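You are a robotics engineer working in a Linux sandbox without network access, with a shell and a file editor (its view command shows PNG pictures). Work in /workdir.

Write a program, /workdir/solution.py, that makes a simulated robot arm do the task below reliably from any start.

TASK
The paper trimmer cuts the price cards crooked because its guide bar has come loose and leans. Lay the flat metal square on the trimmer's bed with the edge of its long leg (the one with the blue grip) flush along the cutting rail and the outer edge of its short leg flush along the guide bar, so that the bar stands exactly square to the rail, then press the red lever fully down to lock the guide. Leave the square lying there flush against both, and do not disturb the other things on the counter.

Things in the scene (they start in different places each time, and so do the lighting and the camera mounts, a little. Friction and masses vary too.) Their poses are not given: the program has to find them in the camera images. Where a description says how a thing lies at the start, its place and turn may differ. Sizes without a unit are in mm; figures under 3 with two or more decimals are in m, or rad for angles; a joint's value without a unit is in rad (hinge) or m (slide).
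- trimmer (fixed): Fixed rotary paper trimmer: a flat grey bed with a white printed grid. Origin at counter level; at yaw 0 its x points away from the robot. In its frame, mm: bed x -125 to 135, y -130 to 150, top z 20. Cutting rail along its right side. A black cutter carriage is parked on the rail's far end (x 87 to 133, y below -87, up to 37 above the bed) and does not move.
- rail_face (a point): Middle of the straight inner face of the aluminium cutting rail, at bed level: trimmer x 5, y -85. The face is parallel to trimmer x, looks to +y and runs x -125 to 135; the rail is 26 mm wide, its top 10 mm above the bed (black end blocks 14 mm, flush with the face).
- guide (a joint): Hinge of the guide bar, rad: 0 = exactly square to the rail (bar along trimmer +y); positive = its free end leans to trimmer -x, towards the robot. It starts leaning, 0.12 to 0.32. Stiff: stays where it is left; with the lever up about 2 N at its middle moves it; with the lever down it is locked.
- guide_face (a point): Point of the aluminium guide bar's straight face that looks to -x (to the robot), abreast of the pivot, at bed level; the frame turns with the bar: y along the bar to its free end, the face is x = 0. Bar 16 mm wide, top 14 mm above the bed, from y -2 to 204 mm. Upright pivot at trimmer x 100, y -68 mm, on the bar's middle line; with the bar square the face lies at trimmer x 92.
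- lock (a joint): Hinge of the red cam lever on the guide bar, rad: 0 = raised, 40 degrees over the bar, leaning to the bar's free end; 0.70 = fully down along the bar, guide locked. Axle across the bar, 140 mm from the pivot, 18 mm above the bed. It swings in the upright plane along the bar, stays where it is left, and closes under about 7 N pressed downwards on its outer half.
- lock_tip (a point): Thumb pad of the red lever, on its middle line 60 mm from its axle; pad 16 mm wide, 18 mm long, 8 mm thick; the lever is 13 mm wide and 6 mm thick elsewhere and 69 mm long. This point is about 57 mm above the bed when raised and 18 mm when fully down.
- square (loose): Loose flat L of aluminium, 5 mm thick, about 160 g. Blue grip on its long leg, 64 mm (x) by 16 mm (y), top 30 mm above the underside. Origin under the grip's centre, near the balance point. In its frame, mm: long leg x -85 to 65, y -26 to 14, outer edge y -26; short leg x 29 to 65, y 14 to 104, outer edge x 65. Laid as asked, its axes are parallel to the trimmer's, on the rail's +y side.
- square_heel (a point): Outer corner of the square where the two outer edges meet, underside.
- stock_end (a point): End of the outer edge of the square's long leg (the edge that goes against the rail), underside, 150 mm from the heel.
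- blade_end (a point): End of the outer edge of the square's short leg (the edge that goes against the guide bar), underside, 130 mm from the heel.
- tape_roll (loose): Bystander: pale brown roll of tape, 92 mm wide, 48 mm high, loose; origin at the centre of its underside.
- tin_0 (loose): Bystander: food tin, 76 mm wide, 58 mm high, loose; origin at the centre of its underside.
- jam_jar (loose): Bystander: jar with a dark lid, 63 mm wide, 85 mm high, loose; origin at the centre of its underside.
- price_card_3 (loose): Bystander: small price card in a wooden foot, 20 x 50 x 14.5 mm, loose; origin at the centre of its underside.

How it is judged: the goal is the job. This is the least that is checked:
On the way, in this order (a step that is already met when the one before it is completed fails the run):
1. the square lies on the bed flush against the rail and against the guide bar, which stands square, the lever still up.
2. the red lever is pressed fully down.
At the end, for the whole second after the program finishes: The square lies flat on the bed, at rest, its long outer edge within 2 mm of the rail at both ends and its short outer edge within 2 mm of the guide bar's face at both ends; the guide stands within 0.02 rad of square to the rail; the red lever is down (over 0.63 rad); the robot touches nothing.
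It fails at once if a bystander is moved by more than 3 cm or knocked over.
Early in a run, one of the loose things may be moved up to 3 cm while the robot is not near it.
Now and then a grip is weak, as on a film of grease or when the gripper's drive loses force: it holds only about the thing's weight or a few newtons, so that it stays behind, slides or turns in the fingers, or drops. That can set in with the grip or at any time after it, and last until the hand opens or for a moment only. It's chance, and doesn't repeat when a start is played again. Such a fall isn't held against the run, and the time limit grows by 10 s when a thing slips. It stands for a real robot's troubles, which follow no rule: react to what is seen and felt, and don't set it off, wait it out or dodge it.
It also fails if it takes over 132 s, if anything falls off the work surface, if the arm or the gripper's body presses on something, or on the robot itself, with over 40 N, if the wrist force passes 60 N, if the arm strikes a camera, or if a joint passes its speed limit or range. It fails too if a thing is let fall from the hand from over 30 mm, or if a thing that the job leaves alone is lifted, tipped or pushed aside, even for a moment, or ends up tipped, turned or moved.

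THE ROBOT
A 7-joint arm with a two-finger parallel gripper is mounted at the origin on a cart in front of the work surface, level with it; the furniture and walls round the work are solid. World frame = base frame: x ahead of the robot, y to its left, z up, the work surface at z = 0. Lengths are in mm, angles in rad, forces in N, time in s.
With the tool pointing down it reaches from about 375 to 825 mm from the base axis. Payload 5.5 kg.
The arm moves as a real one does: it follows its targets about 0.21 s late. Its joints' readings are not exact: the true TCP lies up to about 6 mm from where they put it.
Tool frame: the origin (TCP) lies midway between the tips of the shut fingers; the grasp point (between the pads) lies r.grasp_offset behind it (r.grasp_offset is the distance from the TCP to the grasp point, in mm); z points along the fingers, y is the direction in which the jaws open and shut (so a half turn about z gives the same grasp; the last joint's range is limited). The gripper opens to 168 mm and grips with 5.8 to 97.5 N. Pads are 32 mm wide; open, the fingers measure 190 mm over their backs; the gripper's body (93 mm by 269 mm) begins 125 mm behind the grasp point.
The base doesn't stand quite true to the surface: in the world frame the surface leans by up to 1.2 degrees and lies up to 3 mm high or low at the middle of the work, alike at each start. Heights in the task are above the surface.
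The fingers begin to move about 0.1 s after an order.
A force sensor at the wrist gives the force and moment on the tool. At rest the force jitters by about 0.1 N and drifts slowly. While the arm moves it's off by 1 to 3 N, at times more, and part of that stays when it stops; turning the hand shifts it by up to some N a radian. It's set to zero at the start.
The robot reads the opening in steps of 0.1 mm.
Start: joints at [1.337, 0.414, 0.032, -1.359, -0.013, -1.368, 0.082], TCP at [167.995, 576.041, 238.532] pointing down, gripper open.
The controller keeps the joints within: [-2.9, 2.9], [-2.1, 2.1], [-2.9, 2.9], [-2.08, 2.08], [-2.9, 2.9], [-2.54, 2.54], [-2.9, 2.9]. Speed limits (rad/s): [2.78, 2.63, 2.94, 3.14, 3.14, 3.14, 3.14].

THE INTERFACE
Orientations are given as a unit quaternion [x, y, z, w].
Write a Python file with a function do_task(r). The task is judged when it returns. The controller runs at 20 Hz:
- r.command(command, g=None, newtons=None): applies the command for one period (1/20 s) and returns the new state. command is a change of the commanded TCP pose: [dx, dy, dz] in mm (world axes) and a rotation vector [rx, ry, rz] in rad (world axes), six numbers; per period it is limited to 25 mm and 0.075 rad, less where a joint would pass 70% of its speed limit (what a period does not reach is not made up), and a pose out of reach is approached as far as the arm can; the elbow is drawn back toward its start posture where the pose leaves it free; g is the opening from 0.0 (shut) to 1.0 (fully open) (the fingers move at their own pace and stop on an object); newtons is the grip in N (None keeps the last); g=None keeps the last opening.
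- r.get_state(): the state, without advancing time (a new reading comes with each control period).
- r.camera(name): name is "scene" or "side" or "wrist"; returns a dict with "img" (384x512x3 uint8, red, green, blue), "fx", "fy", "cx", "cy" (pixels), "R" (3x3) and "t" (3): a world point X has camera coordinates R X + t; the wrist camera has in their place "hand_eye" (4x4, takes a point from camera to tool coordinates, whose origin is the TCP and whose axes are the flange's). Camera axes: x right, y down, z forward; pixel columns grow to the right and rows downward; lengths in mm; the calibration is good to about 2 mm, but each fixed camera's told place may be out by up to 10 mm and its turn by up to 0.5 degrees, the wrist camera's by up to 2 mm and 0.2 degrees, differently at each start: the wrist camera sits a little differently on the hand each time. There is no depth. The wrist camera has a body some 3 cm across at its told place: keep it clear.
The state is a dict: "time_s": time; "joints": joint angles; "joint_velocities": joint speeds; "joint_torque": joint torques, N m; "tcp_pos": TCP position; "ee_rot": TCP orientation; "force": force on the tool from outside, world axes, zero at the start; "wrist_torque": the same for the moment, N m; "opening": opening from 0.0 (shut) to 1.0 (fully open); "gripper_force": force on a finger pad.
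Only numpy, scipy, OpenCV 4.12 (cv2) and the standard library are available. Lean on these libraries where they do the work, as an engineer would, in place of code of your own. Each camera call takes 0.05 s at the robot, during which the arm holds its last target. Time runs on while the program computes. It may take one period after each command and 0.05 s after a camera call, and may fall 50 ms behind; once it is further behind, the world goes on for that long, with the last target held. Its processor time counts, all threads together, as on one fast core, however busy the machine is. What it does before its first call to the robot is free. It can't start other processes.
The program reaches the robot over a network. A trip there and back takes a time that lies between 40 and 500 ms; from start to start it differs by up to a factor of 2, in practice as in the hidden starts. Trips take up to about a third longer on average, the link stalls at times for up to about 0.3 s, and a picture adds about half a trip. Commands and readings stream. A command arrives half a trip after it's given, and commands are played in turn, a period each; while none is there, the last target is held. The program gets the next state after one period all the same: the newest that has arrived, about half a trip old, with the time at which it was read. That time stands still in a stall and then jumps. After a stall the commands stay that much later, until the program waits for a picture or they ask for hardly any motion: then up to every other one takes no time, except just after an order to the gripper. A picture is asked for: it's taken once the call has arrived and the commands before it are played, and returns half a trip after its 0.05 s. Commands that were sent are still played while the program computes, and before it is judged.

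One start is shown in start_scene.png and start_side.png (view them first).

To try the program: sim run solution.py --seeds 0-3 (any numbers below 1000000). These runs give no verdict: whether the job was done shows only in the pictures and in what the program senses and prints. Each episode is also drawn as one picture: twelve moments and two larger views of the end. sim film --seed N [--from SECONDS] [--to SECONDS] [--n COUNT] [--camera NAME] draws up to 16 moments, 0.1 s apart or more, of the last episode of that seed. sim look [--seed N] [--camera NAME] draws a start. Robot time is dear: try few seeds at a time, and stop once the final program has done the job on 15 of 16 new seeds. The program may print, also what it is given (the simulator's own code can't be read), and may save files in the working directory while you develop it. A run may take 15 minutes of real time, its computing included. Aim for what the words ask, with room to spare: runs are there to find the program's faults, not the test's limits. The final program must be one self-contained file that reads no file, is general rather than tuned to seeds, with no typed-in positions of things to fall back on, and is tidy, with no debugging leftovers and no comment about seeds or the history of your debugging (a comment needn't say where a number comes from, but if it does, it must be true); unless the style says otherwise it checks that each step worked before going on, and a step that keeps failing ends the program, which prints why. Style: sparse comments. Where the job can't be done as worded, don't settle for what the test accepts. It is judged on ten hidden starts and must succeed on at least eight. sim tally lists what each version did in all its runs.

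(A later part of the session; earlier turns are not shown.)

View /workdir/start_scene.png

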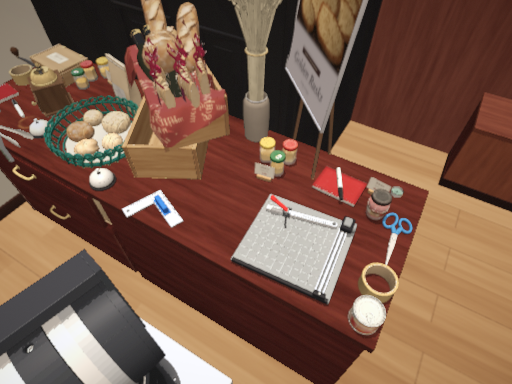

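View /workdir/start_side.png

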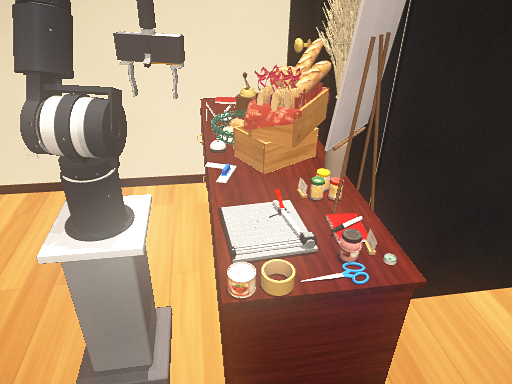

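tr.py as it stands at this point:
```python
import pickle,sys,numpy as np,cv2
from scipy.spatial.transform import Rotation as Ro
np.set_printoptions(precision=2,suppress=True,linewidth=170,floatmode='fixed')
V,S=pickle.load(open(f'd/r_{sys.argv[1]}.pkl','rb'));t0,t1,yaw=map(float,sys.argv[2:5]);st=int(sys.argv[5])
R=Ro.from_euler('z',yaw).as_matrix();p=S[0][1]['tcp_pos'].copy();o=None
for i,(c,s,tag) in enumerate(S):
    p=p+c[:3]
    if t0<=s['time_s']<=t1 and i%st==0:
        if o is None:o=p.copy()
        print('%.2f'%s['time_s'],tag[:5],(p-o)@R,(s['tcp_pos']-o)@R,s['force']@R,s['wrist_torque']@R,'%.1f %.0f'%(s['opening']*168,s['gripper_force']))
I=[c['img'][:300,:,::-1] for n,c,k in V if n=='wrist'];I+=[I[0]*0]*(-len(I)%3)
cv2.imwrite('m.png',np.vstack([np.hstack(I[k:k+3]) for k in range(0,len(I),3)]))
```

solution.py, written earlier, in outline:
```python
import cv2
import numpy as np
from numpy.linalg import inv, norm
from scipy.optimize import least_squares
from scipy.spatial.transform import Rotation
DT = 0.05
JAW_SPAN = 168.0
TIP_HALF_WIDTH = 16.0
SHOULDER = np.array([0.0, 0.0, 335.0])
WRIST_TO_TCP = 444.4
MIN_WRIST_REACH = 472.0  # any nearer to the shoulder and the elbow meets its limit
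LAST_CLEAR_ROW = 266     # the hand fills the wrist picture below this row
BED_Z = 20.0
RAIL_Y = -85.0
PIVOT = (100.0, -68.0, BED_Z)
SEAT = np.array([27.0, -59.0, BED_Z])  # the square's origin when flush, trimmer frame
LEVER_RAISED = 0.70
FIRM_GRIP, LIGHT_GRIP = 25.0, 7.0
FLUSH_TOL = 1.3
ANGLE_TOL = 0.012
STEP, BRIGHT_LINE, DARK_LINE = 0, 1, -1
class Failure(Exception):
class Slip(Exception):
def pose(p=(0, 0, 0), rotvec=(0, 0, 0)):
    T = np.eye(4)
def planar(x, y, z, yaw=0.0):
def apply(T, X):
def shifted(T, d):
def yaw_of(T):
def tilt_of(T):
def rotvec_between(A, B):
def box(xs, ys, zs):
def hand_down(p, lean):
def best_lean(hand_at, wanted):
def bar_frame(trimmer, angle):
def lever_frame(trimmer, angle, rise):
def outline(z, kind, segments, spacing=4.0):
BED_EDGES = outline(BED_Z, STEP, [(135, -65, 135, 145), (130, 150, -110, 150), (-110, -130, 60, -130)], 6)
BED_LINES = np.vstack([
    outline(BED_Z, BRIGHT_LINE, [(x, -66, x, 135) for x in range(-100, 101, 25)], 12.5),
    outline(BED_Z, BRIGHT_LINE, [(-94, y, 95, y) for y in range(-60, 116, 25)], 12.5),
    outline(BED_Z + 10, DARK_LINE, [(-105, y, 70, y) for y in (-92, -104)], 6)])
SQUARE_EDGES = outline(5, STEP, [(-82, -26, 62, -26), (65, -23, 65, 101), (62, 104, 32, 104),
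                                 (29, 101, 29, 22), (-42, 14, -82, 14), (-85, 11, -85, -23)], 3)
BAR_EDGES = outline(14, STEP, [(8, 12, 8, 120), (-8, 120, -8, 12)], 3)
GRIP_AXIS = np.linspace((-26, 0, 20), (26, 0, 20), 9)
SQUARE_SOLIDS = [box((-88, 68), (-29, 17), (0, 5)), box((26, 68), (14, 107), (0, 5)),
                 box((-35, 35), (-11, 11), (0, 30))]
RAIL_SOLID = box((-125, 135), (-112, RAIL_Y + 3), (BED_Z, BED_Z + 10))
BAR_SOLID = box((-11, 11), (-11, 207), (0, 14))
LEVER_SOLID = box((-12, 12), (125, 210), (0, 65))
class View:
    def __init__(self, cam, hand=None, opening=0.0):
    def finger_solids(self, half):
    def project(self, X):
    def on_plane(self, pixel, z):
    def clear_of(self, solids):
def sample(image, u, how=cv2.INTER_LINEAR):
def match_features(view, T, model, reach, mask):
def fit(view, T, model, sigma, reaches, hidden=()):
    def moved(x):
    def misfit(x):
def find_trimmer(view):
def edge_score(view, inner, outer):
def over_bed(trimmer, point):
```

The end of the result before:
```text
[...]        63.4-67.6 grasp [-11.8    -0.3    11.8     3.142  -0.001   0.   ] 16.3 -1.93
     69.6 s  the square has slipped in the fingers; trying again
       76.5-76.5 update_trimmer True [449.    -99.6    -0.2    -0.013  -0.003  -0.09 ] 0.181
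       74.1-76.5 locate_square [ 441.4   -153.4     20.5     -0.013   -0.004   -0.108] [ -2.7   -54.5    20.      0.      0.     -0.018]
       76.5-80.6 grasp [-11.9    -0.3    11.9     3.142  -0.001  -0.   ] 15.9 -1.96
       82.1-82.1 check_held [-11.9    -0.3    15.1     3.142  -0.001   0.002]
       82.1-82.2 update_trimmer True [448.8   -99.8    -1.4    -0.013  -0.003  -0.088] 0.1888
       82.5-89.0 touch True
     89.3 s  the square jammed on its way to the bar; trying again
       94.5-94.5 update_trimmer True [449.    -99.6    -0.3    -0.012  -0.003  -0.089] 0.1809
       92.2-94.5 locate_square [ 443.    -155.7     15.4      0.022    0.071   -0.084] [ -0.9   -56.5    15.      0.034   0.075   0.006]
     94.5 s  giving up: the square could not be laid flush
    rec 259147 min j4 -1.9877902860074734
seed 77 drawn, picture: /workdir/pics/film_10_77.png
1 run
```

```bash
cd /workdir; python3 tr.py 259147 30.5 40 -.09 3; python3 tr.py 259147 56 60 -.09 3; python3 - <<'E'
import pickle,numpy as np
for k in (274114,259147,266700):
    V,S=pickle.load(open(f'd/r_{k}.pkl','rb'));last=-9
    F=np.array([np.linalg.norm(s['force']) for c,s,t in S])
    print(k,[(round(S[i][1]['time_s'],1),S[i][2],S[i][1]['force'].round()) for i in range(len(F)) if F[i]>20 and F[i]==F[max(0,i-20):i+20].max()])
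E
```

View /workdir/m.png

```text
30.56 slide [0.00 0.00 0.00] [-0.36  0.57  0.12] [ 0.60 -0.54 -2.26] [-0.01  0.03  0.00] 15.9 25
30.72 slide [-0.45 -3.08 -3.22] [-0.07  0.40  0.37] [ 0.31 -0.48 -2.12] [-0.01  0.04  0.02] 15.9 25
30.87 touch [-0.68 -4.70 -4.93] [0.01 0.34 0.45] [ 0.31 -0.44 -2.20] [-0.03  0.03  0.01] 15.9 25
31.10 touch [-0.68 -4.70 -4.93] [0.07 0.30 0.50] [ 0.28 -0.42 -2.23] [-0.03  0.05  0.01] 15.9 25
31.19 touch [-0.68 -4.70 -4.93] [0.08 0.29 0.51] [ 0.22 -0.49 -2.28] [-0.01  0.05  0.01] 15.9 25
31.34 touch [-0.68 -4.70 -4.93] [0.09 0.28 0.52] [ 0.32 -0.73 -2.29] [-0.03  0.03  0.02] 15.9 25
31.53 touch [-0.68 -4.70 -4.93] [-0.02 -0.17  0.52] [ 0.52 -0.08 -2.56] [0.02 0.04 0.02] 15.9 25
31.67 touch [-0.68 -4.70 -4.93] [-0.61 -2.94  0.44] [-0.52 -0.45 -2.10] [0.02 0.19 0.02] 15.9 25
31.82 touch [-0.68 -4.70 -4.93] [-0.03 -5.65 -1.24] [ 0.03  6.71 -1.29] [2.14 0.03 0.35] 15.9 25
32.00 touch [-0.68 -4.70 -4.93] [-0.01 -5.66 -2.30] [-0.14  7.67 -0.37] [2.41 0.15 0.17] 15.9 25
32.12 touch [-0.68 -4.70 -4.93] [-0.01 -5.66 -2.31] [-0.31  7.94 -0.15] [2.42 0.18 0.15] 15.9 25
32.27 touch [-0.68 -4.71 -4.98] [ 0.00 -5.66 -2.32] [-0.51  7.66 -0.22] [2.34 0.21 0.15] 15.9 25
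32.47 touch [-0.68 -4.71 -5.15] [ 0.00 -5.66 -2.34] [-0.42  7.33 -0.24] [2.26 0.23 0.15] 15.9 25
32.60 touch [-0.68 -4.71 -5.31] [ 0.01 -5.66 -2.35] [-0.63  7.08 -0.53] [2.19 0.22 0.16] 15.9 25
32.75 touch [-0.68 -4.71 -5.48] [ 0.01 -5.65 -2.36] [-0.80  7.10 -0.52] [2.14 0.23 0.15] 15.9 25
32.92 touch [-0.68 -4.71 -5.64] [ 0.01 -5.65 -2.37] [-0.64  6.68 -0.68] [2.13 0.25 0.16] 15.9 25
33.07 touch [-0.68 -4.72 -5.81] [ 0.02 -5.65 -2.38] [-0.52  6.49 -0.85] [2.05 0.24 0.15] 15.9 25
33.22 touch [-0.68 -4.72 -5.97] [ 0.15 -5.66 -2.41] [-1.31  6.83 -1.83] [2.14 0.52 0.16] 15.9 25
33.35 touch [-0.68 -4.72 -6.14] [ 0.24 -5.65 -2.53] [-0.97  7.18 -0.88] [2.17 0.35 0.16] 15.9 25
33.48 touch [-0.68 -4.72 -6.30] [ 0.29 -5.66 -2.59] [-0.91  7.29 -0.57] [2.24 0.36 0.16] 15.9 25
33.60 touch [-0.68 -4.72 -6.47] [ 0.35 -5.66 -2.77] [-0.85  7.72 -0.27] [2.34 0.24 0.16] 15.9 25
33.74 touch [-0.67 -4.73 -6.63] [ 0.40 -5.66 -2.96] [-0.64  7.95 -0.35] [2.42 0.20 0.14] 15.9 25
33.89 touch [-0.67 -4.73 -6.80] [ 0.42 -5.67 -3.10] [-0.43  8.32 -0.38] [2.50 0.16 0.14] 15.9 25
34.11 touch [-0.67 -4.73 -6.96] [ 0.44 -5.67 -3.24] [-0.21  8.28 -0.21] [2.54 0.15 0.15] 15.9 25
34.26 touch [-0.67 -4.73 -7.13] [ 0.46 -5.66 -3.36] [-0.56  8.52 -0.40] [2.48 0.16 0.19] 15.9 25
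34.41 touch [-0.67 -4.73 -7.29] [ 0.46 -5.68 -3.55] [-0.03  8.97 -0.24] [2.72 0.09 0.20] 15.9 25
34.43 touch [-0.67 -4.74 -7.46] [ 0.46 -5.67 -3.59] [-0.12  8.74 -0.20] [2.64 0.10 0.20] 15.9 25
34.57 touch [-0.67 -4.74 -7.62] [ 0.50 -5.67 -3.79] [-0.36  7.87 -0.37] [2.38 0.13 0.17] 15.9 25
34.84 touch [-0.67 -4.74 -7.79] [ 0.52 -5.67 -4.13] [-0.20  8.72 -0.05] [2.55 0.10 0.16] 15.9 25
35.02 touch [-0.67 -4.74 -7.95] [ 0.53 -5.67 -4.32] [-0.06  8.25 -0.11] [2.50 0.09 0.16] 15.9 25
35.14 touch [-0.67 -4.75 -8.12] [ 0.53 -5.68 -4.44] [-0.19  8.65  0.10] [2.60 0.08 0.17] 15.9 25
35.27 touch [-0.67 -4.75 -8.28] [ 0.52 -5.68 -4.55] [-0.08  8.85 -0.29] [2.69 0.07 0.20] 15.9 25
35.40 touch [-0.67 -4.75 -8.45] [ 0.53 -5.66 -4.70] [-0.73  6.98 -0.25] [2.12 0.21 0.17] 15.9 25
35.55 touch [-0.67 -4.75 -8.61] [ 0.54 -5.67 -4.89] [-0.33  7.80 -0.40] [2.39 0.12 0.18] 15.9 25
35.70 touch [-0.67 -4.75 -8.78] [ 0.55 -5.68 -5.07] [-0.10  8.30 -0.20] [2.52 0.09 0.17] 15.9 25
35.85 touch [-0.67 -4.76 -8.94] [ 0.55 -5.67 -5.24] [-0.26  7.72  0.09] [2.32 0.13 0.15] 15.9 25
36.02 touch [-0.67 -4.76 -9.11] [ 0.55 -5.68 -5.38] [0.10 8.41 0.09] [2.53 0.09 0.16] 15.9 25
36.17 touch [-0.67 -4.76 -9.27] [ 0.55 -5.69 -5.52] [0.15 8.63 0.16] [2.65 0.06 0.19] 15.9 25
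36.33 touch [-0.67 -4.76 -9.44] [ 0.54 -5.69 -5.67] [-0.13  9.06  0.27] [2.73 0.05 0.19] 15.9 25
36.49 touch [-0.66 -4.76 -9.60] [ 0.58 -5.67 -5.86] [-0.12  8.10  2.08] [2.43 0.23 0.17] 15.9 25
36.67 slide [-0.45 -4.71 -5.17] [ 0.60 -5.66 -5.96] [-0.91  9.41  9.39] [2.74 0.48 0.14] 15.9 25
36.83 slide [ 0.73 -4.71 -5.17] [ 0.61 -5.66 -5.96] [-1.08  9.62 10.95] [2.80 0.57 0.15] 15.9 25
36.98 slide [ 2.84 -4.70 -5.16] [ 0.60 -5.66 -5.97] [-1.55 10.04 13.21] [2.90 0.66 0.13] 15.9 25
37.12 slide [ 5.70 -4.70 -5.15] [ 0.61 -5.65 -5.97] [-3.38  9.97 16.84] [2.86 1.20 0.15] 15.9 25
37.27  [ 4.65 -5.03 -5.43] [ 0.61 -5.65 -5.98] [-3.77 10.81 22.73] [3.12 1.25 0.15] 15.9 25
37.41  [ 0.61 -5.66 -5.98] [ 0.59 -5.65 -5.98] [ 0.24  9.16 18.43] [2.61 0.20 0.16] 15.9 25
37.52 put_d [ 0.61 -5.66 -5.98] [ 0.58 -5.63 -5.87] [-0.28  2.10 -1.64] [0.77 0.20 0.19] 15.9 25
37.62 put_d [ 0.61 -5.66 -5.98] [ 1.13 -5.60 -5.18] [-0.90  2.93 -2.41] [1.03 0.31 0.25] 15.9 25
37.87 put_d [ 0.61 -5.66 -5.98] [ 6.42 -5.07 -3.61] [ 1.03 -0.16 -2.50] [ 0.00 -0.00  0.02] 15.9 25
38.02 put_d [ 0.61 -5.66 -5.98] [ 6.04 -4.98 -4.19] [ 2.12 -0.45 -1.64] [-0.00 -0.12  0.02] 16.0 7
38.17 put_d [ 0.61 -5.66 -5.98] [ 1.31 -4.56 -6.26] [ 1.98  1.90 12.17] [ 0.80 -0.55 -0.00] 16.0 7
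38.23 put_d [ 0.61 -5.66 -5.98] [ 0.72 -4.52 -6.30] [ 0.62 -1.02 -0.38] [-0.02 -0.12  0.01] 16.0 7
38.36 let_g [ 0.61 -5.66 -5.98] [ 0.39 -4.53 -6.22] [ 0.04 -0.52 -0.90] [ 0.04 -0.00  0.00] 16.0 7
38.47 let_g [ 0.61 -5.66 -5.98] [ 0.49 -4.55 -5.99] [-0.38 -0.38 -0.99] [0.05 0.06 0.01] 16.0 7
38.62 let_g [ 0.61 -5.66 -5.98] [ 0.75 -4.58 -5.75] [-0.21 -0.35 -0.95] [0.05 0.08 0.01] 16.0 7
38.92 let_g [ 0.61 -5.66 -5.98] [ 0.81 -5.13 -5.53] [-0.09 -0.36 -1.09] [ 0.09 -0.01  0.02] 16.0 7
39.07 let_g [ 0.61 -5.66 -5.98] [ 0.74 -5.33 -5.47] [ 0.26 -0.41 -1.20] [ 0.09 -0.01  0.02] 16.0 7
39.22 let_g [ 0.61 -5.66 -5.98] [ 0.74 -5.39 -5.44] [ 0.27 -0.79 -0.59] [0.00 0.01 0.00] 33.6 0
39.37 let_g [ 0.61 -5.66 -3.01] [ 0.74 -5.40 -5.43] [ 0.31 -0.68 -0.50] [-0.01  0.01  0.02] 35.9 0
39.52 let_g [ 0.61 -5.66 11.00] [ 0.74 -5.40 -5.43] [ 0.15 -0.67 -0.50] [-0.01  0.01  0.01] 36.0 0
39.66 let_g [ 0.61 -5.66 30.70] [ 0.74 -5.40 -5.43] [ 0.23 -0.47 -0.47] [0.00 0.02 0.03] 36.0 0
39.78 let_g [ 0.61 -5.66 47.48] [ 0.74 -5.40 -5.42] [ 0.12 -0.50 -0.65] [0.01 0.01 0.01] 36.0 0
39.89 let_g [ 0.61 -5.66 54.02] [ 0.75 -5.40 -5.42] [ 0.23 -0.66 -0.64] [0.00 0.02 0.01] 36.0 0
56.11 grasp [0.00 0.00 0.00] [ 0.87  0.06 33.03] [-0.17 -1.03 -0.17] [ 0.11 -0.09  0.01] 40.0 0
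56.26 grasp [ 0.00  0.00 -2.37] [ 0.39 -0.38 26.85] [ 0.60 -0.60 -0.37] [ 0.11 -0.11  0.02] 40.0 0
56.42 grasp [ 0.00  0.00 -2.83] [ 0.17 -0.52 19.85] [ 0.22 -0.51 -0.28] [ 0.12 -0.10  0.01] 40.0 0
56.57 grasp [ 0.00  0.00 -2.83] [ 0.07 -0.10 13.18] [ 1.08 -0.39  0.48] [ 0.11 -0.10  0.02] 40.0 0
56.72 grasp [ 0.00  0.00 -2.83] [0.02 0.09 7.23] [ 0.92 -1.70 -0.07] [ 0.12 -0.09  0.02] 40.0 0
56.87 grasp [ 0.00  0.00 -2.83] [-0.00  0.18  2.52] [-0.19 -0.77 -0.47] [ 0.11 -0.11  0.02] 40.0 0
57.02 grasp [ 0.00  0.00 -2.83] [ 0.00  0.22 -0.68] [-0.30 -0.20 -0.18] [ 0.11 -0.10  0.01] 40.0 0
57.17 grasp [ 0.00  0.00 -2.83] [ 0.08  0.26 -1.86] [-0.20 -0.79 -0.34] [ 0.10 -0.10  0.02] 18.0 0
57.31 grasp [ 0.00  0.00 -2.83] [ 0.08  0.28 -1.93] [-1.69  0.20 13.67] [0.45 0.53 0.03] 16.4 25
57.46 grasp [ 0.00  0.00 -2.83] [ 0.09  0.29 -1.96] [-3.32  0.30 21.38] [0.36 1.06 0.00] 16.4 25
57.53 carry [-0.01 -0.00 -2.22] [ 0.09  0.29 -1.97] [-3.79  0.69 24.94] [ 0.36  1.31 -0.00] 16.4 25
57.68 carry [-0.20 -0.05  5.98] [ 0.09  0.29 -2.00] [-5.51  1.05 32.48] [ 0.36  1.80 -0.04] 16.4 25
57.75 carry [-0.47 -0.11 18.50] [ 0.10  0.29 -2.01] [-6.19  1.15 36.08] [ 0.33  2.02 -0.04] 16.4 25
57.90  [-0.48 -0.08 19.28] [ 0.10  0.30 -2.04] [-7.47  1.54 43.64] [ 0.32  2.51 -0.08] 16.4 25
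58.18  [-0.17  0.12  7.95] [ 0.13  0.31 -2.11] [-9.36  1.39 54.21] [ 0.17  3.14 -0.02] 16.4 26
58.31  [ 0.08  0.29 -1.30] [ 0.09  0.27 -1.96] [ 0.89  2.42 11.06] [ 1.01 -0.10  0.13] 16.4 25
58.45 put_d [ 0.10  0.30 -2.02] [-0.98  0.59  1.17] [-0.01  1.27 -3.99] [ 0.14 -0.03 -0.01] 16.3 25
58.64 put_d [ 0.10  0.30 -2.02] [ 0.83 -0.69 16.53] [-0.03 -0.76 -1.00] [0.01 0.04 0.01] 16.3 25
58.83 put_d [ 0.10  0.30 -2.02] [ 0.68 -0.87 18.57] [ 1.04 -0.43 -1.50] [-0.00 -0.11 -0.00] 16.3 25
58.89 put_d [ 0.10  0.30 -2.02] [-0.97 -0.39 15.80] [ 0.19  0.06 -1.26] [0.04 0.04 0.02] 16.3 25
59.02 put_d [ 0.10  0.30 -2.02] [-3.77  0.35  9.44] [-0.62 -0.14 -1.99] [ 0.04  0.01 -0.00] 16.3 25
59.27 put_d [ 0.10  0.30 -2.02] [-1.66  1.86 -1.40] [ 0.31 -1.24  0.70] [ 0.19 -0.02  0.06] 16.5 7
59.41 put_d [ 0.10  0.30 -2.02] [-0.84  1.42 -1.68] [-0.42  0.24  1.55] [0.40 0.09 0.03] 16.7 7
59.56 let_g [ 0.10  0.30 -2.02] [-0.16  0.96 -1.53] [-0.77  0.31  1.09] [0.41 0.07 0.02] 16.5 7
59.72 let_g [ 0.10  0.30 -2.02] [ 0.03  0.73 -1.49] [-0.00  0.17  1.18] [0.44 0.02 0.02] 16.5 7
59.85 let_g [ 0.10  0.30 -2.02] [ 0.12  0.57 -1.46] [-0.26  0.31  0.58] [ 0.45 -0.01  0.02] 16.5 7
60.00 let_g [ 0.10  0.30 -2.02] [ 0.17  0.43 -1.44] [-0.91 -0.63  0.72] [0.27 0.07 0.03] 16.5 7
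274114 [(38.3, '', array([-7.,  1., 57.])), (102.7, 'press_lever', array([ -6., -11.,  21.]))]
259147 [(29.6, 'slide_home', array([-6.,  3., 34.])), (37.3, '', array([-3., 11., 23.])), (58.2, '', array([-9.,  3., 56.])), (90.0, 'put_down', array([-3.,  4., 30.]))]
266700 [(67.7, 'slide_home', array([-4., -2., 26.])), (99.8, 'press_lever', array([ -6., -13.,  17.]))]
```

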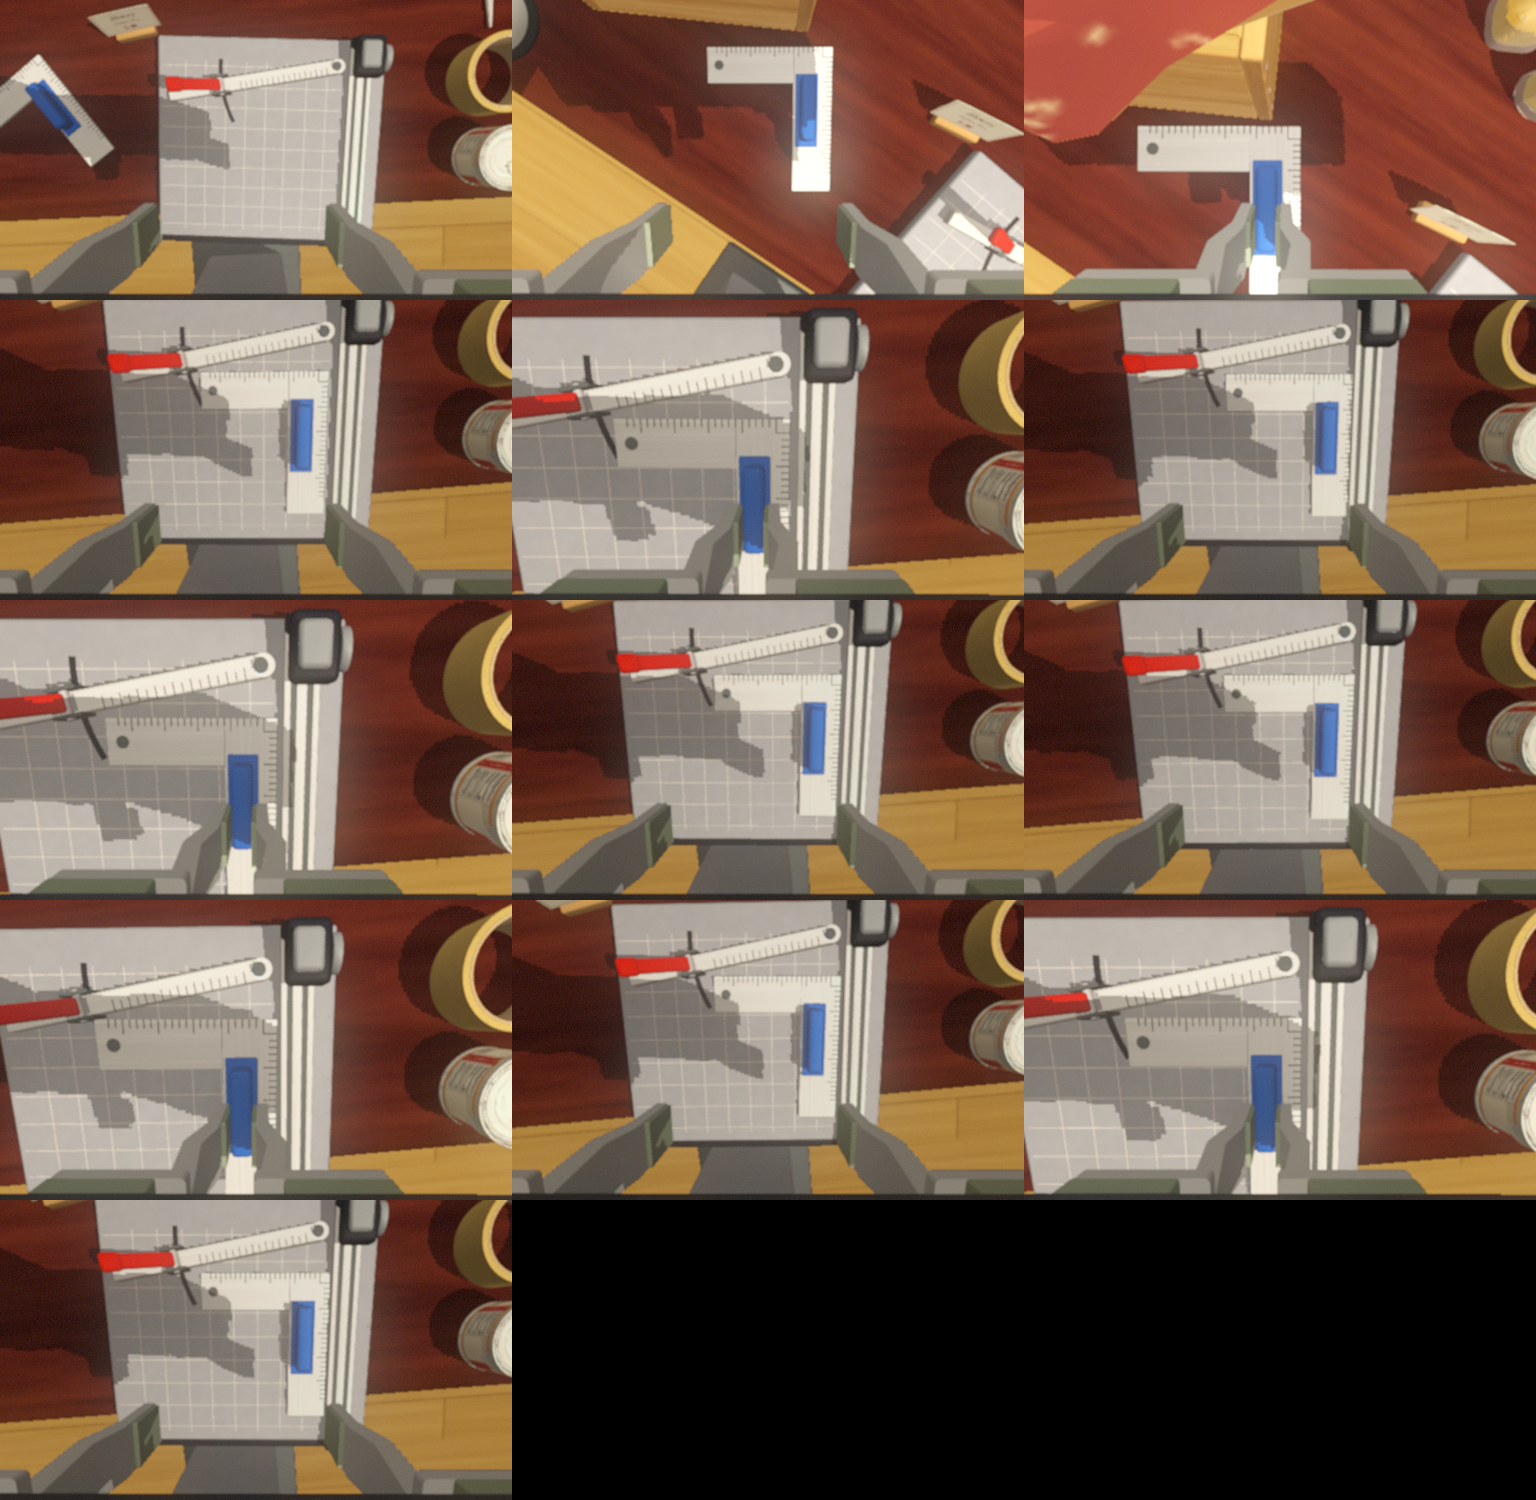

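```bash
cd /workdir; python3 - <<'E'
import pickle,numpy as np,glob
from scipy.spatial.transform import Rotation as Ro
np.set_printoptions(precision=2,suppress=True,linewidth=190,floatmode='fixed')
for f in sorted(glob.glob('d/r_*')):
    V,S=pickle.load(open(f,'rb'));P=S[0][1]['tcp_pos']+np.cumsum([c[:3] for c,s,t in S],0)
    for i in range(1,len(S)-20):
        if S[i][1]['gripper_force']>10 and S[i-1][1]['opening']*168>17.5 and S[i][1]['opening']*168>10 and S[i][1]['opening']*168<=17.5:
            print(f,round(S[i][1]['time_s'],1),'err',np.array([S[i+k][1]['tcp_pos'][2]-P[i-5][2] for k in(-6,-3,0,3,9,15)]),'Fz',np.array([S[i+k][1]['force'][2] for k in(-3,0,3,6,9,12,15,18)]))
V,S=pickle.load(open('d/r_259147.pkl','rb'));P=S[0][1]['tcp_pos']+np.cumsum([c[:3] for c,s,t in S],0)
Q=Ro.from_quat(S[0][1]['ee_rot']);Rs=[]
for c,s,t in S: Q=Ro.from_rotvec(c[3:])*Q;Rs.append(Q)
for a,b in((31.2,34.5),(56.7,58.4)):
  q0=None
  for i,(c,s,t) in enumerate(S):
    if a<s['time_s']<b and i%2==0:
        if q0 is None:q0=s['joints'];t0=s['joint_torque']
        print('%.2f'%s['time_s'],s['tcp_pos']-P[i],(Ro.from_quat(s['ee_rot'])*Rs[i].inv()).as_rotvec()*1e3,(s['joints']-q0)*1e3,s['joint_torque']-t0)
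E
```

```bash
cd /workdir; cat > dbg.py <<'E'
import pickle
from solution import *
np.set_printoptions(precision=3,suppress=True,linewidth=170)
def pp(T): return None if T is None else np.r_[T[:3,3].round(1),Rotation.from_matrix(T[:3,:3]).as_euler('xyz')]
def views(k):
    V,S=pickle.load(open(f'd/r_{k}.pkl','rb'));o=[]
    for n,c,i in V:
        if n=='wrist':
            s=S[i][1];v=View(c,pose(s['tcp_pos'],Rotation.from_quat(s['ee_rot']).as_rotvec()),s['opening']);v.t=s['time_s'];v.op=s['opening']*168;o.append(v)
    return o
def rectify(v,T,z,x0,x1,y0,y1,k=4):
    A=np.array([[0,-1/k,x1],[-1/k,0,y1],[0,0,z],[0,0,1]])
    return cv2.warpPerspective(np.ascontiguousarray(v.rgb[...,::-1]),v.P@T@A,(int((y1-y0)*k),int((x1-x0)*k)),flags=cv2.WARP_INVERSE_MAP|cv2.INTER_CUBIC).clip(0,255).astype(np.uint8)
E
cat > t4.py <<'E'
from dbg import *
out=[]
for k,idx,T0 in((259147,(4,7),pose((449.5,-99.8,0),(-.013,-.003,-.089))),(266700,(6,),pose((559.6,-97.6,-3),(-.004,-.006,-.212))),(274114,(2,),None)):
  vs=views(k)
  for i in idx:
    v=vs[i];print(v.t,v.op)
    im=cv2.resize(v.rgb[30:250,60:380,::-1].astype(np.uint8),None,fx=3,fy=3,interpolation=cv2.INTER_CUBIC);out.append(im)
cv2.imwrite('m.png',np.vstack([np.hstack(out[:2]),np.hstack(out[2:])]))
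E
python3 t4.py
```

View /workdir/m.png

```text
d/r_259147.pkl 11.9 err [5.74 1.32 0.93 0.93 0.94 0.93] Fz [-0.38  6.09  9.11  3.11  4.17  6.08  6.33  6.27]
d/r_259147.pkl 28.5 err [6.01 1.56 0.93 0.93 0.91 0.90] Fz [-1.08 10.43 14.34 17.63 21.53 24.86 28.85 31.75]
d/r_259147.pkl 46.0 err [4.69 1.73 0.89 0.89 0.62 0.50] Fz [-0.16 15.40 15.39 15.64  1.03  1.00  1.13  1.17]
d/r_259147.pkl 57.2 err [4.12 1.57 0.92 0.89 0.84 0.80] Fz [-0.39  8.81 16.44 21.88 27.48 33.86 38.62 49.87]
d/r_259147.pkl 67.2 err [3.41 1.11 0.79 0.79 0.75 0.75] Fz [-0.17  1.80  2.79  2.76 13.42 13.41 13.40 13.42]
d/r_259147.pkl 80.2 err [3.92 1.73 0.93 0.92 0.92 0.92] Fz [-1.13  8.77  9.45 11.06 11.15 11.16 11.02 11.01]
d/r_266700.pkl 11.9 err [4.08 1.39 0.90 0.92 0.90 0.88] Fz [-0.77 10.07  2.53 14.74 10.51 17.96 18.21 13.88]
d/r_266700.pkl 21.8 err [3.72 1.64 0.89 0.88 0.89 0.89] Fz [-0.44  4.56  9.50  9.23  9.36  9.28  9.36  9.35]
d/r_266700.pkl 37.5 err [3.53 2.23 0.93 0.95 0.92 0.92] Fz [-0.43  4.85  0.94  7.84  8.00  8.12  7.93  7.91]
d/r_266700.pkl 66.5 err [2.30 1.11 0.94 0.95 0.92 0.92] Fz [-0.50  6.99  3.91 14.73 14.48 13.58 13.33 13.25]
d/r_268129.pkl 10.0 err [5.78 2.57 1.10 1.09 1.11 1.09] Fz [-0.11  7.75 10.15  9.33  3.70 14.54 14.29 14.54]
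d/r_268321.pkl 10.8 err [8.46 6.25 1.08 1.08 1.08 1.05] Fz [ 0.03  9.79  9.18  7.15  6.58 17.05 17.27 17.05]
d/r_274114.pkl 10.6 err [5.29 1.27 0.86 0.86 0.55 0.53] Fz [-0.14  2.93  4.76  0.06  0.19  0.27  0.23  0.23]
d/r_274114.pkl 21.4 err [3.04 2.34 0.87 0.87 0.86 0.84] Fz [-0.05  3.37  3.87  4.90  5.67 12.27 12.47 12.31]
d/r_274114.pkl 37.4 err [3.59 2.16 0.84 0.82 0.78 0.71] Fz [-0.90  5.94 16.64 26.32 36.41 44.76 53.15 56.82]
d/r_274380.pkl 12.0 err [7.66 2.18 1.09 1.09 0.62 0.22] Fz [-0.47  3.70  5.16  0.96  0.83  0.51  0.90  2.42]
31.29 [1.21 4.90 5.44] [-0.20 -1.10 -2.40] [0.00 0.00 0.00 0.00 0.00 0.00 0.00] [0.00 0.00 0.00 0.00 0.00 0.00 0.00]
31.43 [1.21 4.88 5.45] [-0.21 -1.10 -2.41] [-0.04 -0.01  0.00  0.00 -0.03 -0.00 -0.00] [-1.31  1.02  0.54 -0.20  0.07  0.03  0.04]
31.53 [1.07 4.46 5.45] [-0.21 -1.11 -2.96] [-1.01 -0.01  0.01  0.01 -0.02 -0.00 -0.42] [-7.89 18.83  4.97 -2.56  0.82  2.15 -0.45]
31.62 [0.57 3.06 5.45] [-0.23 -1.04 -1.83] [-4.27 -0.01  0.00  0.00 -0.02 -0.00 -4.82] [-5.93 48.21 12.49 -6.65  2.50  6.48 -0.38]
31.72 [0.54 0.11 5.02] [-1.44 -2.51 -2.10] [ -9.89   1.04  -0.01   0.01  -0.03   2.82 -10.14] [  4.30  54.47  21.98 -11.83   4.79   7.43  -0.37]
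31.82 [ 0.56 -1.00  3.69] [-1.27 -2.60 -2.07] [-13.27   3.83   0.66   0.00   1.63   5.50 -14.08] [  0.96  42.57  22.38 -15.33   3.99   8.56  -0.05]
31.95 [ 0.58 -1.01  2.68] [-1.15 -1.70 -1.00] [-14.41   5.81   1.97  -0.00   1.76   6.70 -15.21] [ -2.87  42.56  20.79 -16.16   4.24   8.65  -0.20]
32.05 [ 0.59 -1.01  2.63] [-1.10 -1.66 -0.75] [-14.61   5.90   2.14  -0.00   1.77   6.75 -15.51] [ -3.76  45.09  21.31 -16.42   4.26   8.94  -0.24]
32.12 [ 0.58 -1.01  2.62] [-1.07 -1.66 -0.68] [-14.69   5.90   2.20  -0.01   1.77   6.75 -15.59] [ -3.87  45.08  21.41 -16.50   4.18   9.05  -0.23]
32.23 [ 0.59 -1.01  2.61] [-1.04 -1.66 -0.67] [-14.78   5.90   2.28  -0.00   1.77   6.75 -15.63] [ -3.84  44.84  21.56 -16.66   4.13   9.12  -0.30]
32.37 [ 0.59 -1.01  2.70] [-0.99 -1.65 -0.70] [-14.92   5.90   2.40  -0.01   1.76   6.75 -15.63] [ -3.67  44.48  21.61 -16.77   3.99   9.15  -0.22]
32.47 [ 0.59 -1.01  2.80] [-0.95 -1.65 -0.71] [-15.00   5.90   2.47  -0.01   1.76   6.75 -15.63] [ -3.64  44.20  21.69 -16.87   3.89   9.16  -0.21]
32.55 [ 0.60 -1.00  2.91] [-0.93 -1.65 -0.73] [-15.07   5.90   2.53  -0.01   1.76   6.76 -15.63] [ -3.58  43.99  21.82 -16.94   3.83   9.16  -0.19]
32.65 [ 0.60 -1.00  3.01] [-0.91 -1.65 -0.74] [-15.14   5.90   2.59  -0.01   1.76   6.76 -15.63] [ -3.48  43.72  21.88 -17.04   3.74   9.25  -0.19]
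32.75 [ 0.60 -1.00  3.11] [-0.88 -1.65 -0.76] [-15.20   5.90   2.64  -0.01   1.76   6.76 -15.63] [ -3.40  43.62  21.86 -17.06   3.71   9.23  -0.17]
32.88 [ 0.61 -1.00  3.22] [-0.87 -1.65 -0.76] [-15.24   5.90   2.68  -0.00   1.76   6.76 -15.63] [ -3.43  43.52  21.89 -17.12   3.64   9.20  -0.12]
32.98 [ 0.60 -1.00  3.33] [-0.86 -1.65 -0.77] [-15.27   5.90   2.70  -0.01   1.76   6.76 -15.63] [ -3.40  43.31  22.01 -17.16   3.63   9.20  -0.17]
33.07 [ 0.61 -0.99  3.43] [-0.84 -1.65 -0.77] [-15.32   5.91   2.75  -0.01   1.76   6.76 -15.63] [ -3.48  43.50  22.09 -17.29   3.57   9.32  -0.11]
33.17 [ 0.67 -1.01  3.52] [-0.86 -1.79 -0.79] [-15.43   5.91   2.86  -0.02   1.76   6.94 -15.63] [ -3.50  45.09  22.10 -17.78   3.58   9.29  -0.15]
33.25 [ 0.77 -1.01  3.59] [-0.87 -2.00 -0.77] [-15.57   5.90   3.05  -0.10   1.76   7.25 -15.63] [ -3.35  46.62  21.86 -17.33   3.59   9.06  -0.17]
33.35 [ 0.83 -1.01  3.61] [-0.92 -2.23 -0.75] [-15.72   5.91   3.27  -0.33   1.76   7.75 -15.63] [ -3.42  48.14  21.83 -17.29   3.65   9.02  -0.16]
33.45 [ 0.86 -1.02  3.67] [-0.92 -2.36 -0.76] [-15.85   5.91   3.43  -0.44   1.76   8.01 -15.63] [ -3.50  49.42  21.82 -17.31   3.74   9.08  -0.19]
33.50 [ 0.88 -1.02  3.75] [-0.93 -2.41 -0.77] [-15.91   5.93   3.49  -0.50   1.76   8.15 -15.63] [ -3.60  48.50  21.82 -17.35   3.76   9.05  -0.19]
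33.60 [ 0.94 -1.02  3.69] [-1.00 -2.40 -0.70] [-15.98   6.25   3.67  -0.53   1.77   8.51 -15.63] [ -3.77  46.36  21.50 -17.72   3.77   8.96  -0.17]
33.70 [ 0.97 -1.03  3.67] [-1.05 -2.38 -0.66] [-16.07   6.49   3.82  -0.58   1.77   8.81 -15.62] [ -3.84  46.40  21.42 -17.82   3.84   8.92  -0.20]
33.79 [ 0.99 -1.03  3.68] [-1.08 -2.39 -0.63] [-16.15   6.64   3.94  -0.66   1.77   9.06 -15.63] [ -3.92  46.67  21.36 -17.88   3.93   8.87  -0.26]
33.89 [ 1.01 -1.03  3.69] [-1.10 -2.41 -0.62] [-16.23   6.77   4.07  -0.74   1.78   9.32 -15.62] [ -3.97  46.74  21.23 -17.90   4.00   8.93  -0.28]
34.06 [ 1.02 -1.03  3.69] [-1.13 -2.39 -0.59] [-16.32   6.95   4.21  -0.83   1.78   9.60 -15.62] [ -4.05  46.68  21.19 -17.93   4.10   8.91  -0.30]
34.16 [ 1.03 -1.02  3.74] [-1.12 -2.43 -0.64] [-16.37   7.02   4.26  -0.88   1.84   9.74 -15.62] [ -4.13  47.04  21.25 -17.96   3.86   8.92  -0.30]
34.26 [ 1.04 -1.03  3.76] [-1.07 -2.52 -0.79] [-16.46   7.15   4.27  -0.97   2.05  10.02 -15.72] [ -3.99  47.07  21.86 -17.96   3.78   8.92  -0.24]
34.36 [ 1.05 -1.04  3.75] [-1.03 -2.58 -0.89] [-16.55   7.35   4.28  -1.07   2.28  10.33 -15.87] [ -4.30  46.99  22.38 -18.07   3.62   8.91  -0.27]
34.43 [ 1.05 -1.04  3.76] [-1.01 -2.60 -1.02] [-16.60   7.52   4.30  -1.14   2.42  10.56 -15.88] [ -4.45  46.84  22.11 -18.04   3.51   8.93  -0.28]
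34.43 [ 1.05 -1.04  3.87] [-1.01 -2.60 -1.02] [-16.60   7.52   4.30  -1.14   2.42  10.56 -15.88] [ -4.45  46.84  22.11 -18.04   3.51   8.93  -0.28]
56.77 [0.02 0.13 8.33] [-0.44 -0.62 -0.23] [0.00 0.00 0.00 0.00 0.00 0.00 0.00] [0.00 0.00 0.00 0.00 0.00 0.00 0.00]
56.87 [0.01 0.18 5.35] [-0.32 -0.64 -0.16] [-1.52  4.45  1.73 -2.56  1.07  7.02 -0.63] [ 0.13 -1.31 -0.15 -0.09  0.01 -0.04  0.01]
56.97 [0.02 0.21 3.09] [-0.25 -0.67 -0.10] [-2.73  7.80  3.13 -4.49  1.80 12.35 -1.03] [ 0.19 -2.45 -0.25 -0.10 -0.04 -0.07 -0.07]
57.08 [0.03 0.23 1.57] [-0.21 -0.72 -0.05] [-3.72 10.00  4.29 -5.86  2.13 16.01 -1.18] [ 0.15 -3.15 -0.22 -0.16 -0.04 -0.10  0.01]
57.17 [0.10 0.26 0.97] [-0.15 -0.93  0.03] [-4.33 10.73  5.06 -6.50  2.14 17.63 -1.17] [ 0.02 -1.14 -0.14 -0.40 -0.11 -0.10  0.00]
57.26 [0.10 0.27 0.91] [-0.01 -0.92  0.04] [-4.69 10.74  5.38 -6.56  2.13 17.69 -1.25] [-0.26  0.37  1.13 -1.70 -0.38  0.67  0.16]
57.36 [0.11 0.27 0.89] [ 0.12 -0.90 -0.02] [-5.00 10.72  5.65 -6.55  2.11 17.65 -1.24] [-0.54 -0.26  1.86 -2.35 -0.74  1.03  0.24]
57.46 [0.11 0.28 0.87] [ 0.23 -0.87 -0.09] [-5.30 10.70  5.90 -6.54  2.10 17.61 -1.24] [-0.46 -1.14  2.48 -2.81 -1.08  1.14  0.31]
57.48 [0.11 0.28 0.86] [ 0.26 -0.87 -0.11] [-5.38 10.70  5.96 -6.54  2.10 17.60 -1.25] [-0.51 -1.44  2.66 -2.93 -1.19  1.20  0.34]
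57.58 [ 0.17  0.29 -1.55] [-3.18  3.85 -0.13] [-5.66 10.69  6.20 -6.53  2.09 17.56 -1.24] [-0.51 -2.53  3.33 -3.33 -1.55  1.23  0.41]
57.68 [ 0.32  0.31 -7.98] [-12.58  16.50  -0.07] [-5.95 10.67  6.44 -6.52  2.08 17.52 -1.25] [-0.53 -3.70  3.86 -3.72 -1.94  1.31  0.51]
57.71 [  0.51   0.34 -16.39] [-25.02  33.04   0.08] [-6.02 10.67  6.50 -6.51  2.08 17.51 -1.25] [-0.47 -3.99  4.02 -3.87 -2.07  1.29  0.57]
57.80 [  0.69   0.37 -24.13] [-36.37  48.26   0.18] [-6.29 10.65  6.72 -6.50  2.07 17.48 -1.25] [-0.55 -5.05  4.59 -4.21 -2.38  1.35  0.64]
57.90 [  0.61   0.33 -21.33] [-32.00  42.63   0.10] [-6.57 10.64  6.96 -6.50  2.06 17.44 -1.25] [-0.56 -6.22  5.20 -4.54 -2.78  1.30  0.73]
58.17 [  0.44   0.23 -14.24] [-20.90  28.37  -0.11] [-7.41 10.61  7.68 -6.47  2.02 17.37 -1.27] [ -1.02 -12.79   6.80  -6.03  -3.75   1.37   0.99]
58.21 [ 0.20  0.10 -6.13] [-8.58 12.12 -0.24] [-7.59 10.60  7.81 -6.46  2.03 17.35 -1.28] [ -2.64 -21.03   6.93  -6.80  -3.60   1.29   0.86]
58.31 [ 0.01 -0.02 -0.66] [ 0.12  0.72 -0.20] [-9.21  9.40  8.88 -7.26  2.15 17.76 -2.18] [ -9.59 -57.12   2.02  -6.36  -0.55   0.37  -0.00]
```

```text
30.5583 15.90229007633588
53.4833 125.0381679389313
62.9917 125.0381679389313
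12.8833 0.5129770992366413
```

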